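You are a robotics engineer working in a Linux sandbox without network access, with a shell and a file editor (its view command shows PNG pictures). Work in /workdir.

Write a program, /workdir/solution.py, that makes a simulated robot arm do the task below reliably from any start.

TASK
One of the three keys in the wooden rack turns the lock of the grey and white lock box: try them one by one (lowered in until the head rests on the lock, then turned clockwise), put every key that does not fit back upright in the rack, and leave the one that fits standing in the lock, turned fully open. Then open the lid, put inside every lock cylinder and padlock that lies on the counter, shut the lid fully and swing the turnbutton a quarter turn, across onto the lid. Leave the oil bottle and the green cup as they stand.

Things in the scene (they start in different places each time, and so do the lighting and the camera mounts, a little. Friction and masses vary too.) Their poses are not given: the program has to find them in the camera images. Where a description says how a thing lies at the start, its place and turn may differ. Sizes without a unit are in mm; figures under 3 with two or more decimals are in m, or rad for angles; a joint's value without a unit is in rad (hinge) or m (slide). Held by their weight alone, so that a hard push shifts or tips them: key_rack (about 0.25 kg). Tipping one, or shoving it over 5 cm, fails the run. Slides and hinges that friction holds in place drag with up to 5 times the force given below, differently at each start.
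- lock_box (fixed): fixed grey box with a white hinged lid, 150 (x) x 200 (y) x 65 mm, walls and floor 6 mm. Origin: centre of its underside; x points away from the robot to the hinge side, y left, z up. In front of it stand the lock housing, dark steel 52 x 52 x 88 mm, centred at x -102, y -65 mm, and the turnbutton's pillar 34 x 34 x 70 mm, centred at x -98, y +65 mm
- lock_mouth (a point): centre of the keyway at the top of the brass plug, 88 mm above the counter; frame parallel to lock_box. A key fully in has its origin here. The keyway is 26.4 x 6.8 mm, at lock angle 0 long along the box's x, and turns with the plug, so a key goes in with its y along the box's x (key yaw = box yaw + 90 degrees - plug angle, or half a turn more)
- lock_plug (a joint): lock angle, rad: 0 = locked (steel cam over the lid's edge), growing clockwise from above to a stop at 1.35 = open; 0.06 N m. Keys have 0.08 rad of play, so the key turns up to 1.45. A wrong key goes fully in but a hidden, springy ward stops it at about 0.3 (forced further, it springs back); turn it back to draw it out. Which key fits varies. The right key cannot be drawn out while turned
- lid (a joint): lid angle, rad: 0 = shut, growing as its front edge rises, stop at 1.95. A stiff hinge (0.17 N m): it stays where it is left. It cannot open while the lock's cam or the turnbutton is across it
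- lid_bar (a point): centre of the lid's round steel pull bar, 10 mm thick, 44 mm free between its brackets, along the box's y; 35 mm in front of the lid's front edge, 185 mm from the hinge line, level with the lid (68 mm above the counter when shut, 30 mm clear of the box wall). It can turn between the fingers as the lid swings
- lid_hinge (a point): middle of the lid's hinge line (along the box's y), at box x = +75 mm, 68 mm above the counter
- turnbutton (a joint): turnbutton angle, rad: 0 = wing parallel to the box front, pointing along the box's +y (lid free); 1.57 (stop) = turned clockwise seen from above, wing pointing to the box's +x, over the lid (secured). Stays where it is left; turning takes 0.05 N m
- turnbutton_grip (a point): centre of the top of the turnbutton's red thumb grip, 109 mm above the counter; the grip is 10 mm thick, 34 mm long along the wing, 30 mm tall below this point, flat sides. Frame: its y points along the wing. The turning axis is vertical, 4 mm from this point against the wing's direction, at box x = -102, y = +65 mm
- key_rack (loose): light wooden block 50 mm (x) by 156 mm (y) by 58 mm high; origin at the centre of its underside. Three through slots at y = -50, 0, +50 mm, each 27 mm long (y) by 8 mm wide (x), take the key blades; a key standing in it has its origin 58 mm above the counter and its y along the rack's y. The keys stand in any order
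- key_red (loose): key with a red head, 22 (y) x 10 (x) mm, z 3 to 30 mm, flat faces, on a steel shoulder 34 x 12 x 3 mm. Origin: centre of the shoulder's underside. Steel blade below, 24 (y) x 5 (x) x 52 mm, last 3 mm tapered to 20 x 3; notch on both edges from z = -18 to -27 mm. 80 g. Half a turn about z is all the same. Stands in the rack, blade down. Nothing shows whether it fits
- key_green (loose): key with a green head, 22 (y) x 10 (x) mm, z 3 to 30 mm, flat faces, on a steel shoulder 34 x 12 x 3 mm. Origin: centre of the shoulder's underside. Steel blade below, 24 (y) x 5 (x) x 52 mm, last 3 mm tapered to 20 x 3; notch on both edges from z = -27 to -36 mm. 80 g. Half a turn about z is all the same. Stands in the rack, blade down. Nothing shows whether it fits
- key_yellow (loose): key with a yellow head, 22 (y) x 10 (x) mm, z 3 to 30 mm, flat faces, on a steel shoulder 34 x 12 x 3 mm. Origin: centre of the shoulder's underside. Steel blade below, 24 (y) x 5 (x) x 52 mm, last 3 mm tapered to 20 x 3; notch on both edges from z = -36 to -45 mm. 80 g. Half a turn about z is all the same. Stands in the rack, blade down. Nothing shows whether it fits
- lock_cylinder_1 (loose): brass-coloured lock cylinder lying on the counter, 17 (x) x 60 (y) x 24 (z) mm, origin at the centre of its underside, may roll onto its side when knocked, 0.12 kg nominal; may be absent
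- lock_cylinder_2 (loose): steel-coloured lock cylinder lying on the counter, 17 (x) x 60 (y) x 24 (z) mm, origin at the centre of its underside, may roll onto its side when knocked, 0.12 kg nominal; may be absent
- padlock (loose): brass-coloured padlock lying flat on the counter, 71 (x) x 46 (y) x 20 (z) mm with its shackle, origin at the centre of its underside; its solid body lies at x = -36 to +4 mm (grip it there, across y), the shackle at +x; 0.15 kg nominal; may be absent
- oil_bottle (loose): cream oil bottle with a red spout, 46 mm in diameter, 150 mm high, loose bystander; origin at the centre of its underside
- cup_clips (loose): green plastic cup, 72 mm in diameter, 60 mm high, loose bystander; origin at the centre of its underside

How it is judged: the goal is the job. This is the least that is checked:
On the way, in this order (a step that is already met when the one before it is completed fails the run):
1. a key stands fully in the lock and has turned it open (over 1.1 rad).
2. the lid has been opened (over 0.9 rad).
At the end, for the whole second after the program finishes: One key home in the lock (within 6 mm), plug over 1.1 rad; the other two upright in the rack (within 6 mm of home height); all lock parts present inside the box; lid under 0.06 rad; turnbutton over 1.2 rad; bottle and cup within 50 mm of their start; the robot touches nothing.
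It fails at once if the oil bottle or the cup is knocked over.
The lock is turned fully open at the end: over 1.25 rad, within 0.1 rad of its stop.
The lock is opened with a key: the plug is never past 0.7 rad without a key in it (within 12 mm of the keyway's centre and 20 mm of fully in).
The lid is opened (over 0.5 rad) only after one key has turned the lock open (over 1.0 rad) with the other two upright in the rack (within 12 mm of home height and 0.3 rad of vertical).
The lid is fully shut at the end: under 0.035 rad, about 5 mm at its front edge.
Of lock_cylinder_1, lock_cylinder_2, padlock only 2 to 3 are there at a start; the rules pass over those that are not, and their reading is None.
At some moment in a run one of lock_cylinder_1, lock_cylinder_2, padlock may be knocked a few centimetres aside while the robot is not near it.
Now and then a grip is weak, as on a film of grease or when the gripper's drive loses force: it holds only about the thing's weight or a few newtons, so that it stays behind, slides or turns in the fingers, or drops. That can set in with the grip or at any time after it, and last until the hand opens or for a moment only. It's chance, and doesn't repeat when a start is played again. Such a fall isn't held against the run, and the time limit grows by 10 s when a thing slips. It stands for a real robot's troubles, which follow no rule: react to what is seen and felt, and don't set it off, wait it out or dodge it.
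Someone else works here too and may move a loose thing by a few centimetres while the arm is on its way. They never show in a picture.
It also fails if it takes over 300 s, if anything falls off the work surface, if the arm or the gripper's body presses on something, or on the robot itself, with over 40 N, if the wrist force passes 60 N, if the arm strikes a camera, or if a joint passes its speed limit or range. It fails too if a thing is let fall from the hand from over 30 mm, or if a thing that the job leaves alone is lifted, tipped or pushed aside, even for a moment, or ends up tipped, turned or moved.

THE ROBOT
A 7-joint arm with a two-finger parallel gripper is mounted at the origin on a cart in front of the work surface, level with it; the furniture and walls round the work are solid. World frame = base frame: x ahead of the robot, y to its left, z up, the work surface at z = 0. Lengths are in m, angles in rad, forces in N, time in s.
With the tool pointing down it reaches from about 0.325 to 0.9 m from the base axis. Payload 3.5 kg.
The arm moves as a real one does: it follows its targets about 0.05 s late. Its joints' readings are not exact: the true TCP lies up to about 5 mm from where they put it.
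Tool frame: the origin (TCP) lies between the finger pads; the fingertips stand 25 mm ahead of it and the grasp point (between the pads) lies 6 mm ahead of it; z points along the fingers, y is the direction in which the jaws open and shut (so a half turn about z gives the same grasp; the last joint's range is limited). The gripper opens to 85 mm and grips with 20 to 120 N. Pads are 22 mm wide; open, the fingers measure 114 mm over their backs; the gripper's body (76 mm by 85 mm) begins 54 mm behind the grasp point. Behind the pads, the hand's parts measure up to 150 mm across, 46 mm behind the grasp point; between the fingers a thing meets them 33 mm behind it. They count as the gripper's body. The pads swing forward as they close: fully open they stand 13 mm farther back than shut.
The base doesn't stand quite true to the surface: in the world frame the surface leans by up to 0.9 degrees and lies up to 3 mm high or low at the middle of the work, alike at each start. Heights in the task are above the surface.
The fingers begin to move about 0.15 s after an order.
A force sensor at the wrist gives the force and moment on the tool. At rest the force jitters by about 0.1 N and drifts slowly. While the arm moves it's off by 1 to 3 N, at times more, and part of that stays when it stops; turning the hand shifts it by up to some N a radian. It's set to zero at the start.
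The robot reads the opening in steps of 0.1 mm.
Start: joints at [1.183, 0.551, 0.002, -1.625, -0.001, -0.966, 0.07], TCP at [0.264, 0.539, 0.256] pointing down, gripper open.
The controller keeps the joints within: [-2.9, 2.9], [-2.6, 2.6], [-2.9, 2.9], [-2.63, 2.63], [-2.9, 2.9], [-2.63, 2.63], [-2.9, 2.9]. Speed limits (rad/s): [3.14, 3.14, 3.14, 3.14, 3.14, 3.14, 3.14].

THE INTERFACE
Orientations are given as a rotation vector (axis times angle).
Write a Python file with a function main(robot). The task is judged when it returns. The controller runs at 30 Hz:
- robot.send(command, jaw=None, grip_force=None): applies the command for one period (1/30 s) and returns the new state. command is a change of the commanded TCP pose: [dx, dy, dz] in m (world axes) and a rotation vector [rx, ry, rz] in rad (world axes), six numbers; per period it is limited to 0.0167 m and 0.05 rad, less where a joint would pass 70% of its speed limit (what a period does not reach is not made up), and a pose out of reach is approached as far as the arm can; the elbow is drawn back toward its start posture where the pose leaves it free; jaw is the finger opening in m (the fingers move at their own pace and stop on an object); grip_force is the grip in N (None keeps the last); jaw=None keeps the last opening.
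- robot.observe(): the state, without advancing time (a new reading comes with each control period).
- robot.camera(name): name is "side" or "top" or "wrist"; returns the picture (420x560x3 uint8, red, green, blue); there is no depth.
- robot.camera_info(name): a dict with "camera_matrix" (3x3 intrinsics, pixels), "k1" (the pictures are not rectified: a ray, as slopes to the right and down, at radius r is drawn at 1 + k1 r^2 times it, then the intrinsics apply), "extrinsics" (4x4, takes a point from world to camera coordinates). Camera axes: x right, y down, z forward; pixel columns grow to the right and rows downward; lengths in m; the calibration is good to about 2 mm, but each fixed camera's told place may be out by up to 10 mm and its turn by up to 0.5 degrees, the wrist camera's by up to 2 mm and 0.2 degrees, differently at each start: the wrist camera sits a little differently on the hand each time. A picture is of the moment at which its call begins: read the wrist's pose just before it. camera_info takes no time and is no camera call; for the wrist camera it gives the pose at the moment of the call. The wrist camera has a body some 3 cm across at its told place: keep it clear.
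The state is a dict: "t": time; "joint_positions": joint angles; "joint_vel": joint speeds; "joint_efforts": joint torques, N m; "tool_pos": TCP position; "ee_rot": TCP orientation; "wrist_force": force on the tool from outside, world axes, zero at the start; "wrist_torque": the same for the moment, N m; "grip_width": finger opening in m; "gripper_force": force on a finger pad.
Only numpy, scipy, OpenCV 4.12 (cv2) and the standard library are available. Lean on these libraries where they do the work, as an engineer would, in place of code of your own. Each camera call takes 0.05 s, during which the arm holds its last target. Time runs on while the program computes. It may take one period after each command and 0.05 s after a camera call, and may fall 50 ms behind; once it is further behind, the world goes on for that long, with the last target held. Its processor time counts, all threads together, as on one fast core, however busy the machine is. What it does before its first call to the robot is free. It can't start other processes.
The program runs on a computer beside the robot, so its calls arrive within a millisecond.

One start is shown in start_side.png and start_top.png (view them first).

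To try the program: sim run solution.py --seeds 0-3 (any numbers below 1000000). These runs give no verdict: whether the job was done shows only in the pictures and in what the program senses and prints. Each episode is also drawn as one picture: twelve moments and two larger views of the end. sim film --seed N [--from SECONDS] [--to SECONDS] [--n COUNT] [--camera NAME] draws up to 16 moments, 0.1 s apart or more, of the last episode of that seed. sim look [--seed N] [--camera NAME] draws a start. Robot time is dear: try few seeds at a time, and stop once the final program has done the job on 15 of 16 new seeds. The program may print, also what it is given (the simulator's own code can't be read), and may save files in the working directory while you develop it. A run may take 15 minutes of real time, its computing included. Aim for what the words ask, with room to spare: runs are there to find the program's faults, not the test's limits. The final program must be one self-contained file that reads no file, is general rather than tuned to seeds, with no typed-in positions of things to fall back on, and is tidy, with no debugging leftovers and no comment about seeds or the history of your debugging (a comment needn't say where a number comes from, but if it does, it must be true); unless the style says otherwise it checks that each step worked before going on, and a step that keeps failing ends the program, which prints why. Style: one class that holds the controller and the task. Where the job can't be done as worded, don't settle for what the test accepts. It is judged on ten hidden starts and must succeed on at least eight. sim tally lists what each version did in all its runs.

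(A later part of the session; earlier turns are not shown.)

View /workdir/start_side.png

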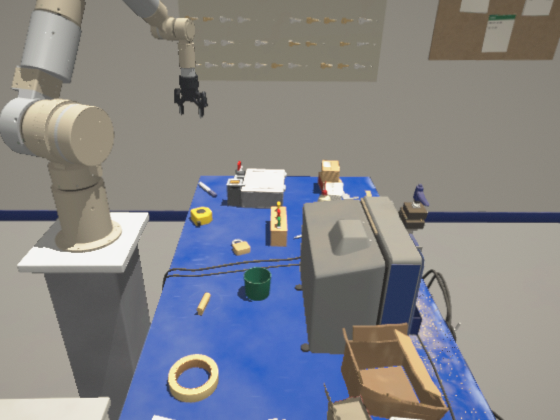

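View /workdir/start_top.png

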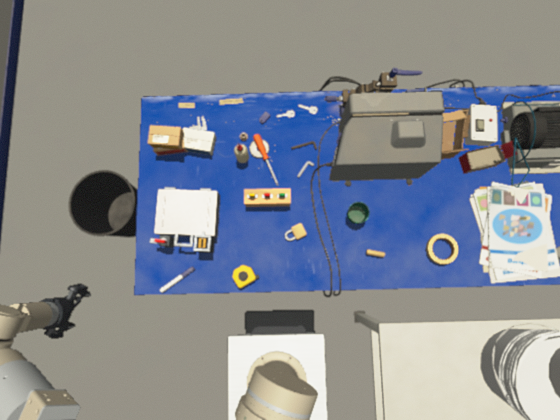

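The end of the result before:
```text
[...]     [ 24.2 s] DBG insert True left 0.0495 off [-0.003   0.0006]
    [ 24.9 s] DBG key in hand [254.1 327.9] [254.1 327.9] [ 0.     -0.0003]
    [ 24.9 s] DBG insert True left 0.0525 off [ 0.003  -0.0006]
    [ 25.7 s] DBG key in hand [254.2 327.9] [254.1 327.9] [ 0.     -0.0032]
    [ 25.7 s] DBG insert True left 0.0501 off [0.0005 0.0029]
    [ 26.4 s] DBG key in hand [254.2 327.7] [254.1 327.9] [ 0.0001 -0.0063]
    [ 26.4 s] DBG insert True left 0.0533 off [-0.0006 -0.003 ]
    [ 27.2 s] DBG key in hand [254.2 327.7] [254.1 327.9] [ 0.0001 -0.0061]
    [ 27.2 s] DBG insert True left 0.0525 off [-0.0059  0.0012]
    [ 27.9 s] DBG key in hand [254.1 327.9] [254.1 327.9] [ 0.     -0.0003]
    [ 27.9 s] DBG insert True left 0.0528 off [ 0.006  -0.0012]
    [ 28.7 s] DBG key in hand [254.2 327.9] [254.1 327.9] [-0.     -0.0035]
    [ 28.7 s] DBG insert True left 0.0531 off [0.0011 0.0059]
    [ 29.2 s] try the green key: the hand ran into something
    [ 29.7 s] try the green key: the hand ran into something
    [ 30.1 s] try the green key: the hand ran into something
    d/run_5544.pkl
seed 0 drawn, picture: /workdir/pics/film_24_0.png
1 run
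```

```bash
cd /workdir; cat > show.py <<'E'
import sys,pickle,cv2,numpy as np
L,S=pickle.load(open(f'd/run_{sys.argv[1]}.pkl','rb'))
t0,t1=float(sys.argv[2]),float(sys.argv[3]); n=int(sys.argv[4]) if len(sys.argv)>4 else 9
S=[s for s in S if t0<=s[0]<=t1]
if len(S)>n: S=[S[int(i)] for i in np.linspace(0,len(S)-1,n)]
ims=[]
for s in S:
    im=s[3][0][...,::-1].copy(); cv2.putText(im,'%.1f %s'%(s[0],s[2]),(5,20),0,.6,(0,255,255),2); ims.append(im)
while len(ims)%3: ims.append(ims[0]*0)
cv2.imwrite('m.png',np.vstack([np.hstack(ims[i:i+3]) for i in range(0,len(ims),3)]))
E
cat > lg.py <<'E'
import sys,pickle,numpy as np
np.set_printoptions(precision=3,suppress=True,linewidth=220)
L,S=pickle.load(open(f'd/run_{sys.argv[1]}.pkl','rb'))
Z=[s for s in L if float(sys.argv[2])<=s['t']<=float(sys.argv[3])][::int(sys.argv[4]) if len(sys.argv)>4 else 1]
for s in Z: print('%.2f'%s['t'],(s['goal'][:3]*1e3).round(1),s['goal'][3:],((s['tool_pos']-s['goal'][:3])*1e3).round(1),s['wrist_force'].round(1),s['wrist_torque'],'%.1f %.0f'%(s['grip_width']*1e3,s['gripper_force']))
E
python3 show.py 5544 0 24; python3 lg.py 5544 22.2 23.6 2; python3 lg.py 5544 28.5 31 2
```

View /workdir/m.png

```text
22.21 [441.9 259.9 180.9] [-0.193  0.     0.   ] [0.1 0.1 5.2] [ 3.5 -3.8 -1.9] [-0.117 -0.087 -0.046] 8.3 81
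22.27 [441.9 259.9 176.2] [-0.193  0.     0.   ] [-0.7 -0.5  1.4] [ 2.9 -3.8 -1.3] [-0.124 -0.109 -0.046] 8.3 81
22.34 [441.9 259.9 175.5] [-0.193  0.     0.   ] [-1.4 -0.7 -2.8] [ 3.3 -3.3 -2.5] [-0.118 -0.091 -0.051] 8.3 81
22.41 [441.9 259.9 175.5] [-0.193  0.     0.   ] [-1.1 -0.5 -2.5] [ 2.8 -3.7 -1.2] [-0.13  -0.084 -0.045] 8.3 81
22.48 [441.9 259.9 175.5] [-0.193  0.     0.   ] [ 0.3 -0.  -0.8] [ 3.5 -3.7 -0.7] [-0.113 -0.127 -0.054] 8.3 81
22.54 [441.9 259.9 175.5] [-0.193  0.     0.   ] [0.4 0.2 0.1] [ 3.3 -3.7 -0.8] [-0.118 -0.108 -0.048] 8.3 81
22.61 [441.9 259.9 175.5] [-0.193  0.     0.   ] [0.2 0.3 0.3] [ 2.8 -3.6 -0.6] [-0.114 -0.1   -0.051] 8.3 81
22.68 [441.9 259.9 175.5] [-0.193  0.     0.   ] [0.1 0.3 0.1] [ 3.4 -3.9 -0.9] [-0.105 -0.118 -0.051] 8.3 81
22.74 [441.9 259.9 175.5] [-0.193  0.     0.   ] [-0.3 -0.1 -0.2] [ 3.  -3.9 -0.6] [-0.137 -0.086 -0.047] 8.3 81
22.81 [441.9 259.9 175.5] [-0.193  0.     0.   ] [-0.2 -0.2 -0.3] [ 3.1 -3.7 -1. ] [-0.12  -0.103 -0.051] 8.3 81
22.88 [441.9 259.9 175.5] [-0.193  0.     0.   ] [-0.1 -0.1 -0.3] [ 3.3 -3.4 -0.8] [-0.108 -0.111 -0.045] 8.3 81
22.94 [441.9 259.9 175.5] [-0.193  0.     0.   ] [-0.1 -0.1 -0.3] [ 3.3 -3.4 -0.8] [-0.113 -0.107 -0.041] 8.3 81
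23.01 [441.9 259.9 174.7] [-0.193  0.     0.   ] [-0.1 -0.1  0.5] [ 2.9 -3.4 -0.7] [-0.127 -0.085 -0.045] 8.3 81
23.07 [441.9 259.9 173. ] [-0.193  0.     0.   ] [0.2 0.1 1.5] [ 3.1 -3.8 -0. ] [-0.11  -0.119 -0.046] 8.3 81
23.14 [441.9 259.9 171.3] [-0.193  0.     0.   ] [0.1 0.1 1.5] [ 3.  -3.3 -0.5] [-0.128 -0.106 -0.048] 8.3 81
23.21 [441.9 259.9 169.7] [-0.193  0.     0.   ] [-0.1 -0.   1.2] [ 2.8 -3.2 -0.8] [-0.113 -0.101 -0.048] 8.3 81
23.27 [441.9 259.9 168. ] [-0.193  0.     0.   ] [-0.2 -0.1  0.9] [ 3.  -3.6 -0.9] [-0.119 -0.096 -0.042] 8.3 81
23.34 [441.9 259.9 166.3] [-0.193  0.     0.   ] [-0.2 -0.1  0.8] [ 3.5 -3.5 -0.8] [-0.124 -0.108 -0.045] 8.3 81
23.41 [441.9 259.9 164.7] [-0.193  0.     0.   ] [-0.1 -0.1  0.9] [ 1.6 -3.5 10.9] [-0.068  0.169 -0.043] 8.3 82
23.52 [441.9 259.9 165.8] [-0.193  0.     0.   ] [-0.2  0.2 -1.5] [ 3.3 -2.5 -1.3] [ 0.062 -0.116 -0.034] 8.3 81
23.59 [441.9 259.9 167.2] [-0.193  0.     0.   ] [ 0.   0.1 -2.1] [ 4.2 -2.4 -0.9] [ 0.191 -0.164 -0.04 ] 8.3 81
28.52 [443.  265.8 170. ] [-0.193  0.     0.   ] [-0.3  0.9  1.5] [ 2.9 -3.8 -0.7] [-0.1   -0.088 -0.037] 8.3 81
28.59 [443.  265.8 168.3] [-0.193  0.     0.   ] [-0.1  0.2  1.6] [ 3.3 -4.3 -1.4] [-0.149 -0.114 -0.043] 8.3 81
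28.66 [443.  265.8 166.7] [-0.193  0.     0.   ] [0.1 0.3 2. ] [ 0.7 -4.6 16.3] [-0.328  0.543 -0.056] 8.3 83
28.77 [443.  265.8 168.9] [-0.193  0.     0.   ] [ 0.2  0.4 -0.1] [ 2.2 -2.9  6.5] [ 0.018  0.029 -0.037] 8.3 82
28.84 [443.  265.8 170.2] [-0.193  0.     0.   ] [ 0.1  0.4 -1.4] [ 3.4 -3.   3.5] [ 0.004 -0.152 -0.04 ] 8.3 81
28.91 [442.8 266.  165. ] [-0.193  0.     0.   ] [-0.6 -0.3  4.2] [ 1.6 -4.4 -0.4] [-0.191  0.049 -0.05 ] 8.3 81
28.98 [442.8 266.  165. ] [-0.193  0.     0.   ] [1.2 0.5 3.2] [-2.7 -3.6 52.6] [-0.303  1.57  -0.04 ] 8.3 88
29.04 [442.8 266.  165. ] [-0.193  0.     0.   ] [1.3 0.4 3.2] [-4.  -3.5 43.7] [-0.029  1.605 -0.04 ] 8.3 87
29.11 [442.8 266.  165. ] [-0.193  0.     0.   ] [1.4 0.4 3.2] [-4.1 -3.6 44.6] [-0.064  1.667 -0.036] 8.3 87
29.18 [442.8 266.  165. ] [-0.193  0.     0.   ] [1.3 0.5 3.2] [-3.7 -4.5 43.1] [-0.287  1.567 -0.042] 8.3 87
29.24 [442.8 266.  165.7] [-0.193  0.     0.   ] [1.4 0.5 2.5] [-4.  -4.2 41.9] [-0.196  1.629 -0.029] 8.3 87
29.31 [442.8 266.  170.5] [-0.193  0.     0.   ] [ 1.   0.4 -2. ] [-0.1 -3.2 22.9] [ 0.041  0.554 -0.033] 8.3 84
29.38 [443.3 266.4 164.9] [-0.193  0.     0.   ] [-1.4 -0.7  5. ] [-0.1 -5.2 -1. ] [-0.242  0.18  -0.051] 8.3 81
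29.44 [443.3 266.4 164.9] [-0.193  0.     0.   ] [2.1 1.3 4.1] [ 6.1 -2.   3.4] [ 0.024 -0.374 -0.055] 8.3 81
29.51 [443.3 266.4 164.9] [-0.193  0.     0.   ] [3.6 1.3 3.2] [ 0.  -0.9 43.3] [ 1.059  0.068 -0.037] 8.3 87
29.57 [443.3 266.4 164.9] [-0.193  0.     0.   ] [4.3 1.9 3.2] [ 0.1 -2.8 51. ] [ 0.107  0.497 -0.067] 8.3 88
29.64 [443.3 266.4 164.9] [-0.193  0.     0.   ] [4.2 1.7 3.3] [ 1.2 -2.5 41.2] [ 0.227  0.198 -0.063] 8.3 87
29.71 [443.3 266.4 165.6] [-0.193  0.     0.   ] [4.2 1.7 2.6] [ 1.2 -2.2 41.3] [ 0.367  0.258 -0.057] 8.3 87
29.77 [443.3 266.4 170.4] [-0.193  0.     0.   ] [ 3.9  1.7 -2. ] [ 4.8 -1.2 24.1] [ 0.387 -0.672 -0.063] 8.3 84
29.84 [445.9 267.4 164.8] [-0.193  0.     0.   ] [-3.1 -1.5  4.6] [-0.7 -5.  -1.8] [-0.306  0.281 -0.045] 8.3 81
29.91 [445.9 267.4 164.8] [-0.193  0.     0.   ] [1.2 0.8 3.4] [ 4.7  1.8 43. ] [ 0.227  0.292 -0.048] 8.3 88
29.98 [445.9 267.4 164.8] [-0.193  0.     0.   ] [3.9 0.8 3.2] [ 1.4 -2.5 43.9] [ 0.526  0.207 -0.046] 8.3 87
30.04 [445.9 267.4 164.8] [-0.193  0.     0.   ] [5.  1.3 3.1] [ 1.4 -4.2 52.7] [-0.198  0.336 -0.056] 8.3 89
30.11 [445.9 267.4 164.8] [-0.193  0.     0.   ] [4.9 1.2 3.2] [ 1.7 -4.7 46.4] [-0.279  0.102 -0.059] 8.3 87
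30.18 [445.9 267.4 165.5] [-0.193  0.     0.   ] [5.  1.2 2.5] [ 2.  -3.6 44.7] [ 0.015  0.141 -0.047] 8.3 87
30.24 [445.9 267.4 170.3] [-0.193  0.     0.   ] [ 4.6  1.2 -2.1] [ 5.8 -3.3 27.4] [ 0.054 -0.757 -0.053] 8.3 85
30.31 [449.3 268.3 164.7] [-0.193  0.     0.   ] [-3.1 -1.2  4.5] [ 0.5 -4.9 -0.9] [-0.272  0.214 -0.047] 8.3 81
30.38 [449.3 268.3 164.7] [-0.193  0.     0.   ] [0.4 0.5 3.2] [-4.6 -2.5 72.1] [ 0.281  1.612 -0.04 ] 8.3 92
```

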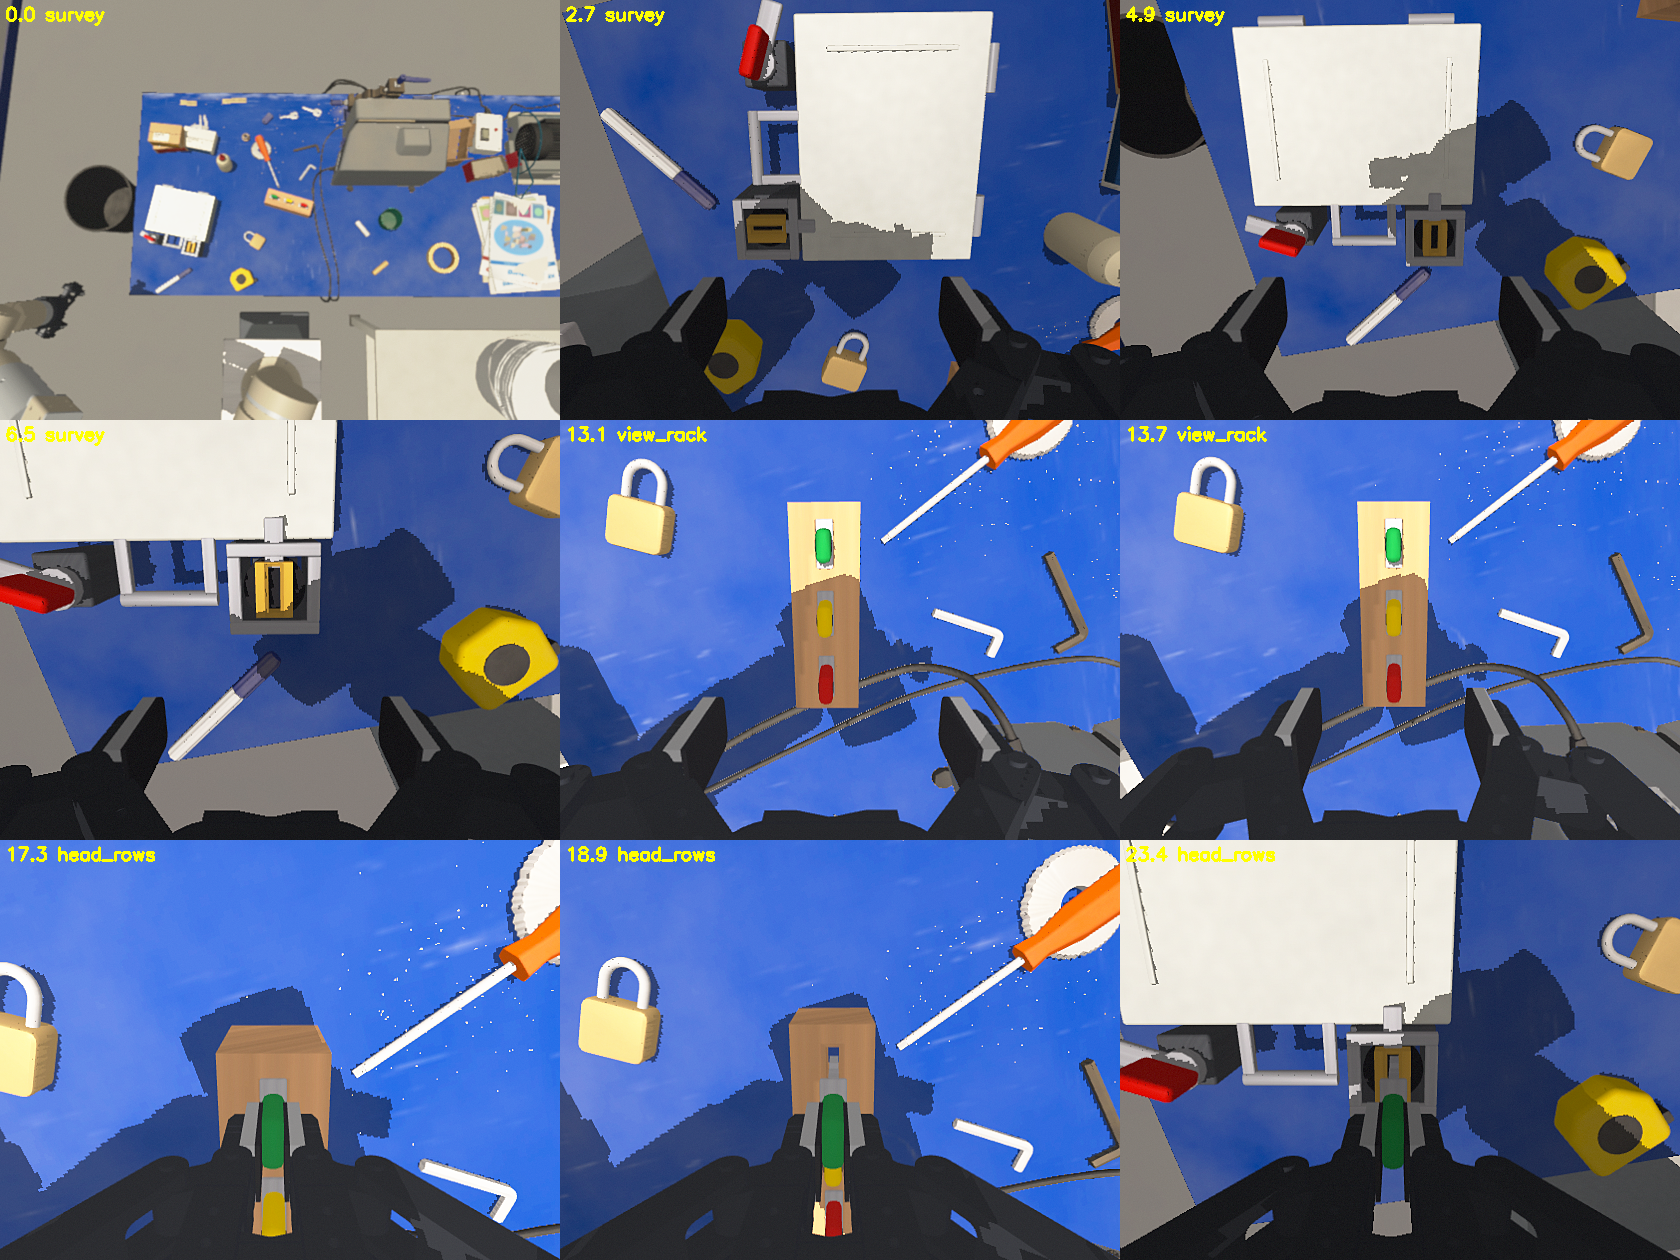

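```bash
cd /workdir; cat > t4.py <<'E'
exec(open('head.py').read())
import pickle
np.set_printoptions(precision=4,suppress=True,linewidth=200)
L,S=pickle.load(open('d/run_5544.pkl','rb'))
box=S[-1][5]; ims=[]
for t,cam,who,v,s,_,rack in S:
    v=View(*v); M=Rotation.from_rotvec(s['ee_rot']).as_matrix()
    if who=='survey' and cam=='wrist':
        v=v._replace(eye=v.eye+M@[.0017,.0007,0]); b=fit_blocks([v],is_thing,[LID,HOUSING],box,[.02,.02,.0001,.1]); print(t,local(frame(box,LOCK_MOUTH),place(b[0],LOCK_MOUTH)),b[0][3],b[2])
    if who=='head_rows' and 21<t<26:
        b=fit_blocks([v],is_thing,[LID,HOUSING],box,[.02,.02,.0001,.1]); print(t,local(frame(box,LOCK_MOUTH),place(b[0],LOCK_MOUTH)),b[0][3],b[2],s['joint_positions'])
        im=cv2.resize(v.image[...,::-1],None,fx=8,fy=8,interpolation=cv2.INTER_CUBIC)
        for c in (corners((0,0,.034,.012,.029,.029)),corners((0,0,.024,.005,.081,.081))):
            for p in project(v,c@M.T+s['tool_pos']): cv2.circle(im,tuple((p*8+3.5).astype(int).tolist()),2,(0,0,255),-1)
        for p in project(v,place(box,corners((-.102,-.065,.0264,.0068,.088,.088)))): cv2.circle(im,tuple((p*8+3.5).astype(int).tolist()),2,(0,255,0),-1)
        ims.append(im[175*8:265*8,250*8:297*8])
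cv2.imwrite('m.png',np.hstack(ims))
E
python3 t4.py; python3 lg.py 5544 23.3 26 1
```

View /workdir/m.png

```text
2.725 [ 0.     -0.0002  0.    ] -0.1912287866618981 0.625
4.9083 [ 0.0001 -0.0002 -0.    ] -0.19280713034389882 0.6328125
6.4583 [0.0003 0.0004 0.    ] -0.19168466918175048 0.5
8.6417 [-0.0002 -0.0004  0.    ] -0.18817894329403176 0.5546875
21.6583 [-0.0003  0.0002 -0.0007] -0.19429397216172586 0.5703125 [ 0.8206  0.589  -0.306  -1.8125  0.2391 -0.7773  0.586 ]
23.4417 [ 0.0001  0.0005 -0.    ] -0.192873045073404 0.390625 [ 0.7426  0.6102 -0.1885 -1.8787  0.172  -0.6681  0.6461]
24.225 [ 0.0003  0.0004 -0.    ] -0.1921279563931574 0.4140625 [ 0.7314  0.5994 -0.1646 -1.8931  0.1489 -0.6608  0.6709]
24.875 [ 0.0002  0.0005 -0.    ] -0.19273211050438074 0.390625 [ 0.7099  0.5945 -0.1473 -1.885   0.1296 -0.6714  0.6803]
25.725 [ 0.0003  0.0005 -0.    ] -0.19240577778891998 0.390625 [ 0.7076  0.5922 -0.1294 -1.8942  0.1149 -0.6637  0.7026]
23.31 [441.9 259.9 167.2] [-0.193  0.     0.   ] [-0.2 -0.1  0.9] [ 2.8 -3.4 -0.9] [-0.117 -0.102 -0.046] 8.3 81
23.34 [441.9 259.9 166.3] [-0.193  0.     0.   ] [-0.2 -0.1  0.8] [ 3.5 -3.5 -0.8] [-0.124 -0.108 -0.045] 8.3 81
23.38 [441.9 259.9 165.5] [-0.193  0.     0.   ] [-0.2 -0.1  0.8] [ 3.4 -3.4 -0.9] [-0.112 -0.1   -0.049] 8.3 81
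23.41 [441.9 259.9 164.7] [-0.193  0.     0.   ] [-0.1 -0.1  0.9] [ 1.6 -3.5 10.9] [-0.068  0.169 -0.043] 8.3 82
23.44 [441.9 259.9 165.6] [-0.193  0.     0.   ] [ 0.2  0.1 -0.6] [ 3.6 -2.1 -0.5] [ 0.131 -0.192 -0.037] 8.3 81
23.52 [441.9 259.9 165.8] [-0.193  0.     0.   ] [-0.2  0.2 -1.5] [ 3.3 -2.5 -1.3] [ 0.062 -0.116 -0.034] 8.3 81
23.56 [441.9 259.9 166.4] [-0.193  0.     0.   ] [-0.1  0.2 -1.7] [ 3.7 -3.  -0.8] [ 0.035 -0.122 -0.047] 8.3 81
23.59 [441.9 259.9 167.2] [-0.193  0.     0.   ] [ 0.   0.1 -2.1] [ 4.2 -2.4 -0.9] [ 0.191 -0.164 -0.04 ] 8.3 81
23.62 [441.9 259.9 168. ] [-0.193  0.     0.   ] [ 0.   0.1 -2.4] [ 4.2 -2.3 -1.5] [ 0.249 -0.193 -0.033] 8.3 81
23.66 [441.9 259.9 168.8] [-0.193  0.     0.   ] [-0.2 -0.1 -2.3] [ 2.7 -3.7 -1.3] [-0.128 -0.113 -0.046] 8.3 81
23.69 [441.9 259.9 169.4] [-0.193  0.     0.   ] [-0.5 -0.4 -1.8] [ 1.3 -4.2 -0.7] [-0.142 -0.047 -0.047] 8.3 81
23.73 [441.9 259.9 169.6] [-0.193  0.     0.   ] [-0.4 -0.5 -1. ] [ 2.8 -4.  -0.2] [-0.149 -0.081 -0.047] 8.3 81
23.76 [441.7 259.9 169.6] [-0.193  0.     0.   ] [ 0.2 -0.4 -0.2] [ 3.4 -3.3 -0.2] [-0.122 -0.117 -0.052] 8.3 81
23.79 [441.3 260.  169.6] [-0.193  0.     0.   ] [ 0.8 -0.3  0.3] [ 3.8 -3.4 -0.3] [-0.121 -0.135 -0.048] 8.3 81
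23.82 [440.7 260.1 169.6] [-0.193  0.     0.   ] [ 1.1 -0.4  0.3] [ 4.5 -3.5 -0.3] [-0.108 -0.154 -0.046] 8.3 81
23.86 [440.1 260.2 169.6] [-0.193  0.     0.   ] [ 0.9 -0.6  0.1] [ 3.9 -3.4 -0.8] [-0.128 -0.113 -0.046] 8.3 81
23.89 [439.5 260.4 169.6] [-0.193  0.     0.   ] [ 0.5 -0.7 -0.2] [ 3.1 -3.6 -1. ] [-0.12  -0.077 -0.047] 8.3 81
23.93 [439.1 260.4 169.6] [-0.193  0.     0.   ] [ 0.2 -0.7 -0.4] [ 3.4 -3.9 -1.2] [-0.112 -0.081 -0.043] 8.3 81
23.96 [439.  260.5 169.6] [-0.193  0.     0.   ] [-0.2 -0.9 -0.5] [ 3.8 -3.6 -1.1] [-0.121 -0.091 -0.045] 8.3 81
23.99 [439.  260.5 168.8] [-0.193  0.     0.   ] [-0.5 -0.9  0.3] [ 2.8 -4.  -1. ] [-0.155 -0.068 -0.045] 8.3 81
24.02 [438.9 260.5 167.9] [-0.193  0.     0.   ] [-0.5 -0.6  1.1] [ 2.8 -3.4 -0.9] [-0.141 -0.085 -0.047] 8.3 81
24.06 [438.9 260.4 167.1] [-0.193  0.     0.   ] [-0.2 -0.   1.5] [ 3.1 -3.1 -1.2] [-0.102 -0.104 -0.051] 8.3 81
24.09 [438.9 260.4 166.3] [-0.193  0.     0.   ] [-0.1  0.3  1.6] [ 3.2 -3.2 -0.9] [-0.101 -0.119 -0.043] 8.3 81
24.12 [438.9 260.4 165.4] [-0.193  0.     0.   ] [-0.1  0.3  1.5] [ 3.7 -3.4 -1. ] [-0.111 -0.109 -0.054] 8.3 81
24.16 [438.9 260.4 164.6] [-0.193  0.     0.   ] [-0.2  0.2  1.4] [ 3.2 -3.4 -0.3] [-0.12  -0.11  -0.047] 8.3 81
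24.19 [438.9 260.4 163.8] [-0.193  0.     0.   ] [0.1 0.2 1.5] [ 2.5 -3.7 11.7] [-0.076  0.24  -0.036] 8.3 82
24.23 [438.9 260.4 165.2] [-0.193  0.     0.   ] [ 0.3  0.1 -0.2] [ 2.  -3.  16.3] [ 0.13   0.494 -0.047] 8.3 83
24.31 [438.9 260.4 165.4] [-0.193  0.     0.   ] [ 0.2  0.2 -0.3] [ 1.9 -3.5  8. ] [ 0.012  0.345 -0.037] 8.3 82
24.34 [438.9 260.4 166. ] [-0.193  0.     0.   ] [ 0.1  0.2 -0.8] [ 2.  -3.9  6.7] [-0.064  0.276 -0.038] 8.3 82
24.38 [438.9 260.4 166.8] [-0.193  0.     0.   ] [ 0.1  0.2 -1.4] [ 2.2 -3.1  4.4] [ 0.035  0.19  -0.043] 8.3 82
24.41 [438.9 260.4 167.6] [-0.193  0.     0.   ] [ 0.1  0.2 -2. ] [ 3.2 -3.1  0.1] [ 0.04  -0.08  -0.044] 8.3 81
24.44 [438.9 260.4 168.4] [-0.193  0.     0.   ] [-0.1  0.1 -2.4] [ 3.  -3.6 -1.1] [-0.019 -0.13  -0.05 ] 8.3 81
24.48 [438.9 260.4 169. ] [-0.193  0.     0.   ] [-0.4 -0.  -2.2] [ 3.  -4.  -1.1] [-0.13  -0.179 -0.047] 8.3 81
24.51 [438.9 260.4 169.2] [-0.193  0.     0.   ] [-0.3 -0.2 -1.5] [ 2.9 -4.4 -0.4] [-0.131 -0.102 -0.05 ] 8.3 81
24.54 [439.3 260.4 169.2] [-0.193  0.     0.   ] [-0.5 -0.2 -0.7] [ 3.1 -3.9 -0. ] [-0.126 -0.105 -0.045] 8.3 81
24.57 [440.1 260.2 169.2] [-0.193  0.     0.   ] [-1.2  0.  -0.3] [ 3.3 -3.5 -0.4] [-0.105 -0.103 -0.048] 8.3 81
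24.61 [441.3 260.  169.2] [-0.193  0.     0.   ] [-2.3  0.2 -0.3] [ 3.2 -3.2 -0.3] [-0.095 -0.063 -0.044] 8.3 81
24.64 [442.5 259.8 169.2] [-0.193  0.     0.   ] [-3.   0.1 -0.4] [ 2.5 -3.  -1.1] [-0.103 -0.032 -0.042] 8.3 81
24.68 [443.7 259.5 169.2] [-0.193  0.     0.   ] [-2.8  0.1 -0.4] [ 2.5 -3.3 -0.7] [-0.114 -0.048 -0.044] 8.3 81
24.71 [444.5 259.4 169.2] [-0.193  0.     0.   ] [-1.9 -0.1 -0.2] [ 2.5 -3.9 -0.9] [-0.124 -0.099 -0.046] 8.3 81
24.74 [444.8 259.3 169.2] [-0.193  0.     0.   ] [-0.6 -0.2 -0.1] [ 2.9 -4.4 -0.6] [-0.126 -0.14  -0.046] 8.3 81
24.77 [444.9 259.3 168.4] [-0.193  0.     0.   ] [ 0.4 -0.4  0.6] [ 3.3 -3.9 -0.1] [-0.118 -0.139 -0.044] 8.3 81
24.81 [444.9 259.3 167.5] [-0.193  0.     0.   ] [ 0.7 -0.5  1.2] [ 2.8 -3.4  2.4] [-0.064 -0.119 -0.038] 8.3 81
24.84 [444.9 259.3 166.7] [-0.193  0.     0.   ] [ 0.7 -0.5  1.7] [ 3.1 -4.1  6.2] [-0.302 -0.014 -0.058] 8.3 82
24.88 [444.9 259.3 168.5] [-0.193  0.     0.   ] [ 0.8 -0.3 -0.4] [ 1.8 -4.  12.1] [-0.316  0.086 -0.052] 8.3 82
24.96 [444.9 259.3 168.7] [-0.193  0.     0.   ] [-0.3 -0.2 -1.5] [ 2.4 -3.3 -1.5] [-0.124 -0.042 -0.05 ] 8.3 81
24.99 [444.9 259.3 169.2] [-0.193  0.     0.   ] [-0.1  0.1 -1.5] [ 3.  -4.1 -0.7] [-0.107 -0.121 -0.044] 8.3 81
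25.02 [444.9 259.3 170. ] [-0.193  0.     0.   ] [-0.   0.1 -1.9] [ 3.8 -3.6 -1.1] [-0.101 -0.13  -0.048] 8.3 81
25.06 [444.9 259.3 170.9] [-0.193  0.     0.   ] [-0.4 -0.2 -2.4] [ 3.7 -3.7 -1.4] [-0.119 -0.107 -0.044] 8.3 81
25.09 [444.9 259.3 171.7] [-0.193  0.     0.   ] [-0.7 -0.4 -2.5] [ 3.2 -3.5 -1.8] [-0.14  -0.075 -0.047] 8.3 81
25.12 [444.9 259.3 172.2] [-0.193  0.     0.   ] [-0.7 -0.4 -2. ] [ 2.8 -4.  -1. ] [-0.128 -0.095 -0.048] 8.3 81
25.16 [444.9 259.3 172.5] [-0.193  0.     0.   ] [-0.5 -0.4 -1.1] [ 3.2 -4.3 -0.3] [-0.113 -0.106 -0.049] 8.3 81
25.19 [444.7 259.5 172.5] [-0.193  0.     0.   ] [-0.3 -0.5 -0.4] [ 3.2 -4.  -0.6] [-0.127 -0.093 -0.049] 8.3 81
25.23 [444.4 260.  172.5] [-0.193  0.     0.   ] [ 0.2 -0.9 -0. ] [ 3.6 -4.2 -0.6] [-0.14  -0.103 -0.048] 8.3 81
25.26 [443.9 260.7 172.5] [-0.193  0.     0.   ] [ 0.6 -1.3  0.1] [ 3.5 -4.3 -0.7] [-0.14  -0.116 -0.048] 8.3 81
25.29 [443.4 261.5 172.5] [-0.193  0.     0.   ] [ 1.  -1.7  0. ] [ 3.5 -4.  -0.7] [-0.134 -0.112 -0.047] 8.3 81
25.32 [443.  262.1 172.5] [-0.193  0.     0.   ] [ 1.1 -1.7 -0.1] [ 3.  -4.  -0.7] [-0.147 -0.107 -0.048] 8.3 81
25.36 [442.6 262.6 172.5] [-0.193  0.     0.   ] [ 1.  -1.4 -0.2] [ 2.9 -3.8 -0.6] [-0.124 -0.121 -0.046] 8.3 81
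25.39 [442.5 262.8 172.5] [-0.193  0.     0.   ] [ 0.5 -0.7 -0.3] [ 2.9 -3.5 -0.9] [-0.107 -0.103 -0.044] 8.3 81
25.43 [442.5 262.8 171.6] [-0.193  0.     0.   ] [-0.1 -0.1  0.4] [ 2.9 -3.3 -1.3] [-0.085 -0.081 -0.046] 8.3 81
25.46 [442.5 262.8 170.8] [-0.193  0.     0.   ] [-0.2  0.2  1.1] [ 2.7 -3.1 -0.8] [-0.087 -0.072 -0.044] 8.3 81
25.49 [442.5 262.8 170. ] [-0.193  0.     0.   ] [-0.   0.2  1.5] [ 4.  -3.4 -0.4] [-0.121 -0.117 -0.055] 8.3 81
25.52 [442.5 262.8 169.1] [-0.193  0.     0.   ] [0.  0.2 1.7] [ 3.8 -4.2 -0.9] [-0.126 -0.117 -0.042] 8.3 81
25.56 [442.5 262.8 168.3] [-0.193  0.     0.   ] [-0.1  0.3  1.6] [ 3.4 -3.5 -1. ] [-0.125 -0.101 -0.045] 8.3 81
25.59 [442.5 262.8 167.5] [-0.193  0.     0.   ] [-0.3  0.3  1.3] [ 3.5 -3.9  0.8] [-0.101 -0.11  -0.048] 8.3 81
25.62 [442.5 262.8 166.6] [-0.193  0.     0.   ] [-0.4  0.2  1.2] [ 2.9 -4.8 -0.6] [-0.262 -0.082 -0.047] 8.3 81
25.66 [442.5 262.8 165.8] [-0.193  0.     0.   ] [-0.5  0.1  1. ] [ 2.6 -3.4 -1. ] [-0.14  -0.079 -0.047] 8.3 81
25.69 [442.5 262.8 165. ] [-0.193  0.     0.   ] [-0.4  0.2  0.9] [ 2.1 -3.3  4.4] [-0.087 -0.049 -0.048] 8.3 81
25.73 [442.5 262.8 165.8] [-0.193  0.     0.   ] [-0.1  0.1 -0.3] [ 0.5 -4.1 13.8] [-0.181  0.509 -0.04 ] 8.3 83
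25.81 [442.5 262.8 166. ] [-0.193  0.     0.   ] [-0.1  0.1 -0.4] [ 1.5 -3.6  9.8] [-0.099  0.303 -0.041] 8.3 82
25.84 [442.5 262.8 166.6] [-0.193  0.     0.   ] [-0.1  0.1 -0.9] [ 1.5 -3.6  7.7] [-0.092  0.263 -0.042] 8.3 82
25.88 [442.5 262.8 167.4] [-0.193  0.     0.   ] [-0.1  0.1 -1.6] [ 2.4 -3.4  3.9] [-0.067  0.083 -0.044] 8.3 81
25.91 [442.5 262.8 168.2] [-0.193  0.     0.   ] [-0.2  0.1 -2.3] [ 3.6 -3.4 -0.3] [-0.09  -0.153 -0.044] 8.3 81
25.94 [442.5 262.8 169. ] [-0.193  0.     0.   ] [-0.5 -0.1 -2.6] [ 3.4 -3.8 -1.2] [-0.118 -0.11  -0.046] 8.3 81
25.98 [442.5 262.8 169.6] [-0.193  0.     0.   ] [-0.8 -0.3 -2.4] [ 2.3 -3.7 -0.7] [-0.137 -0.076 -0.042] 8.3 81
```

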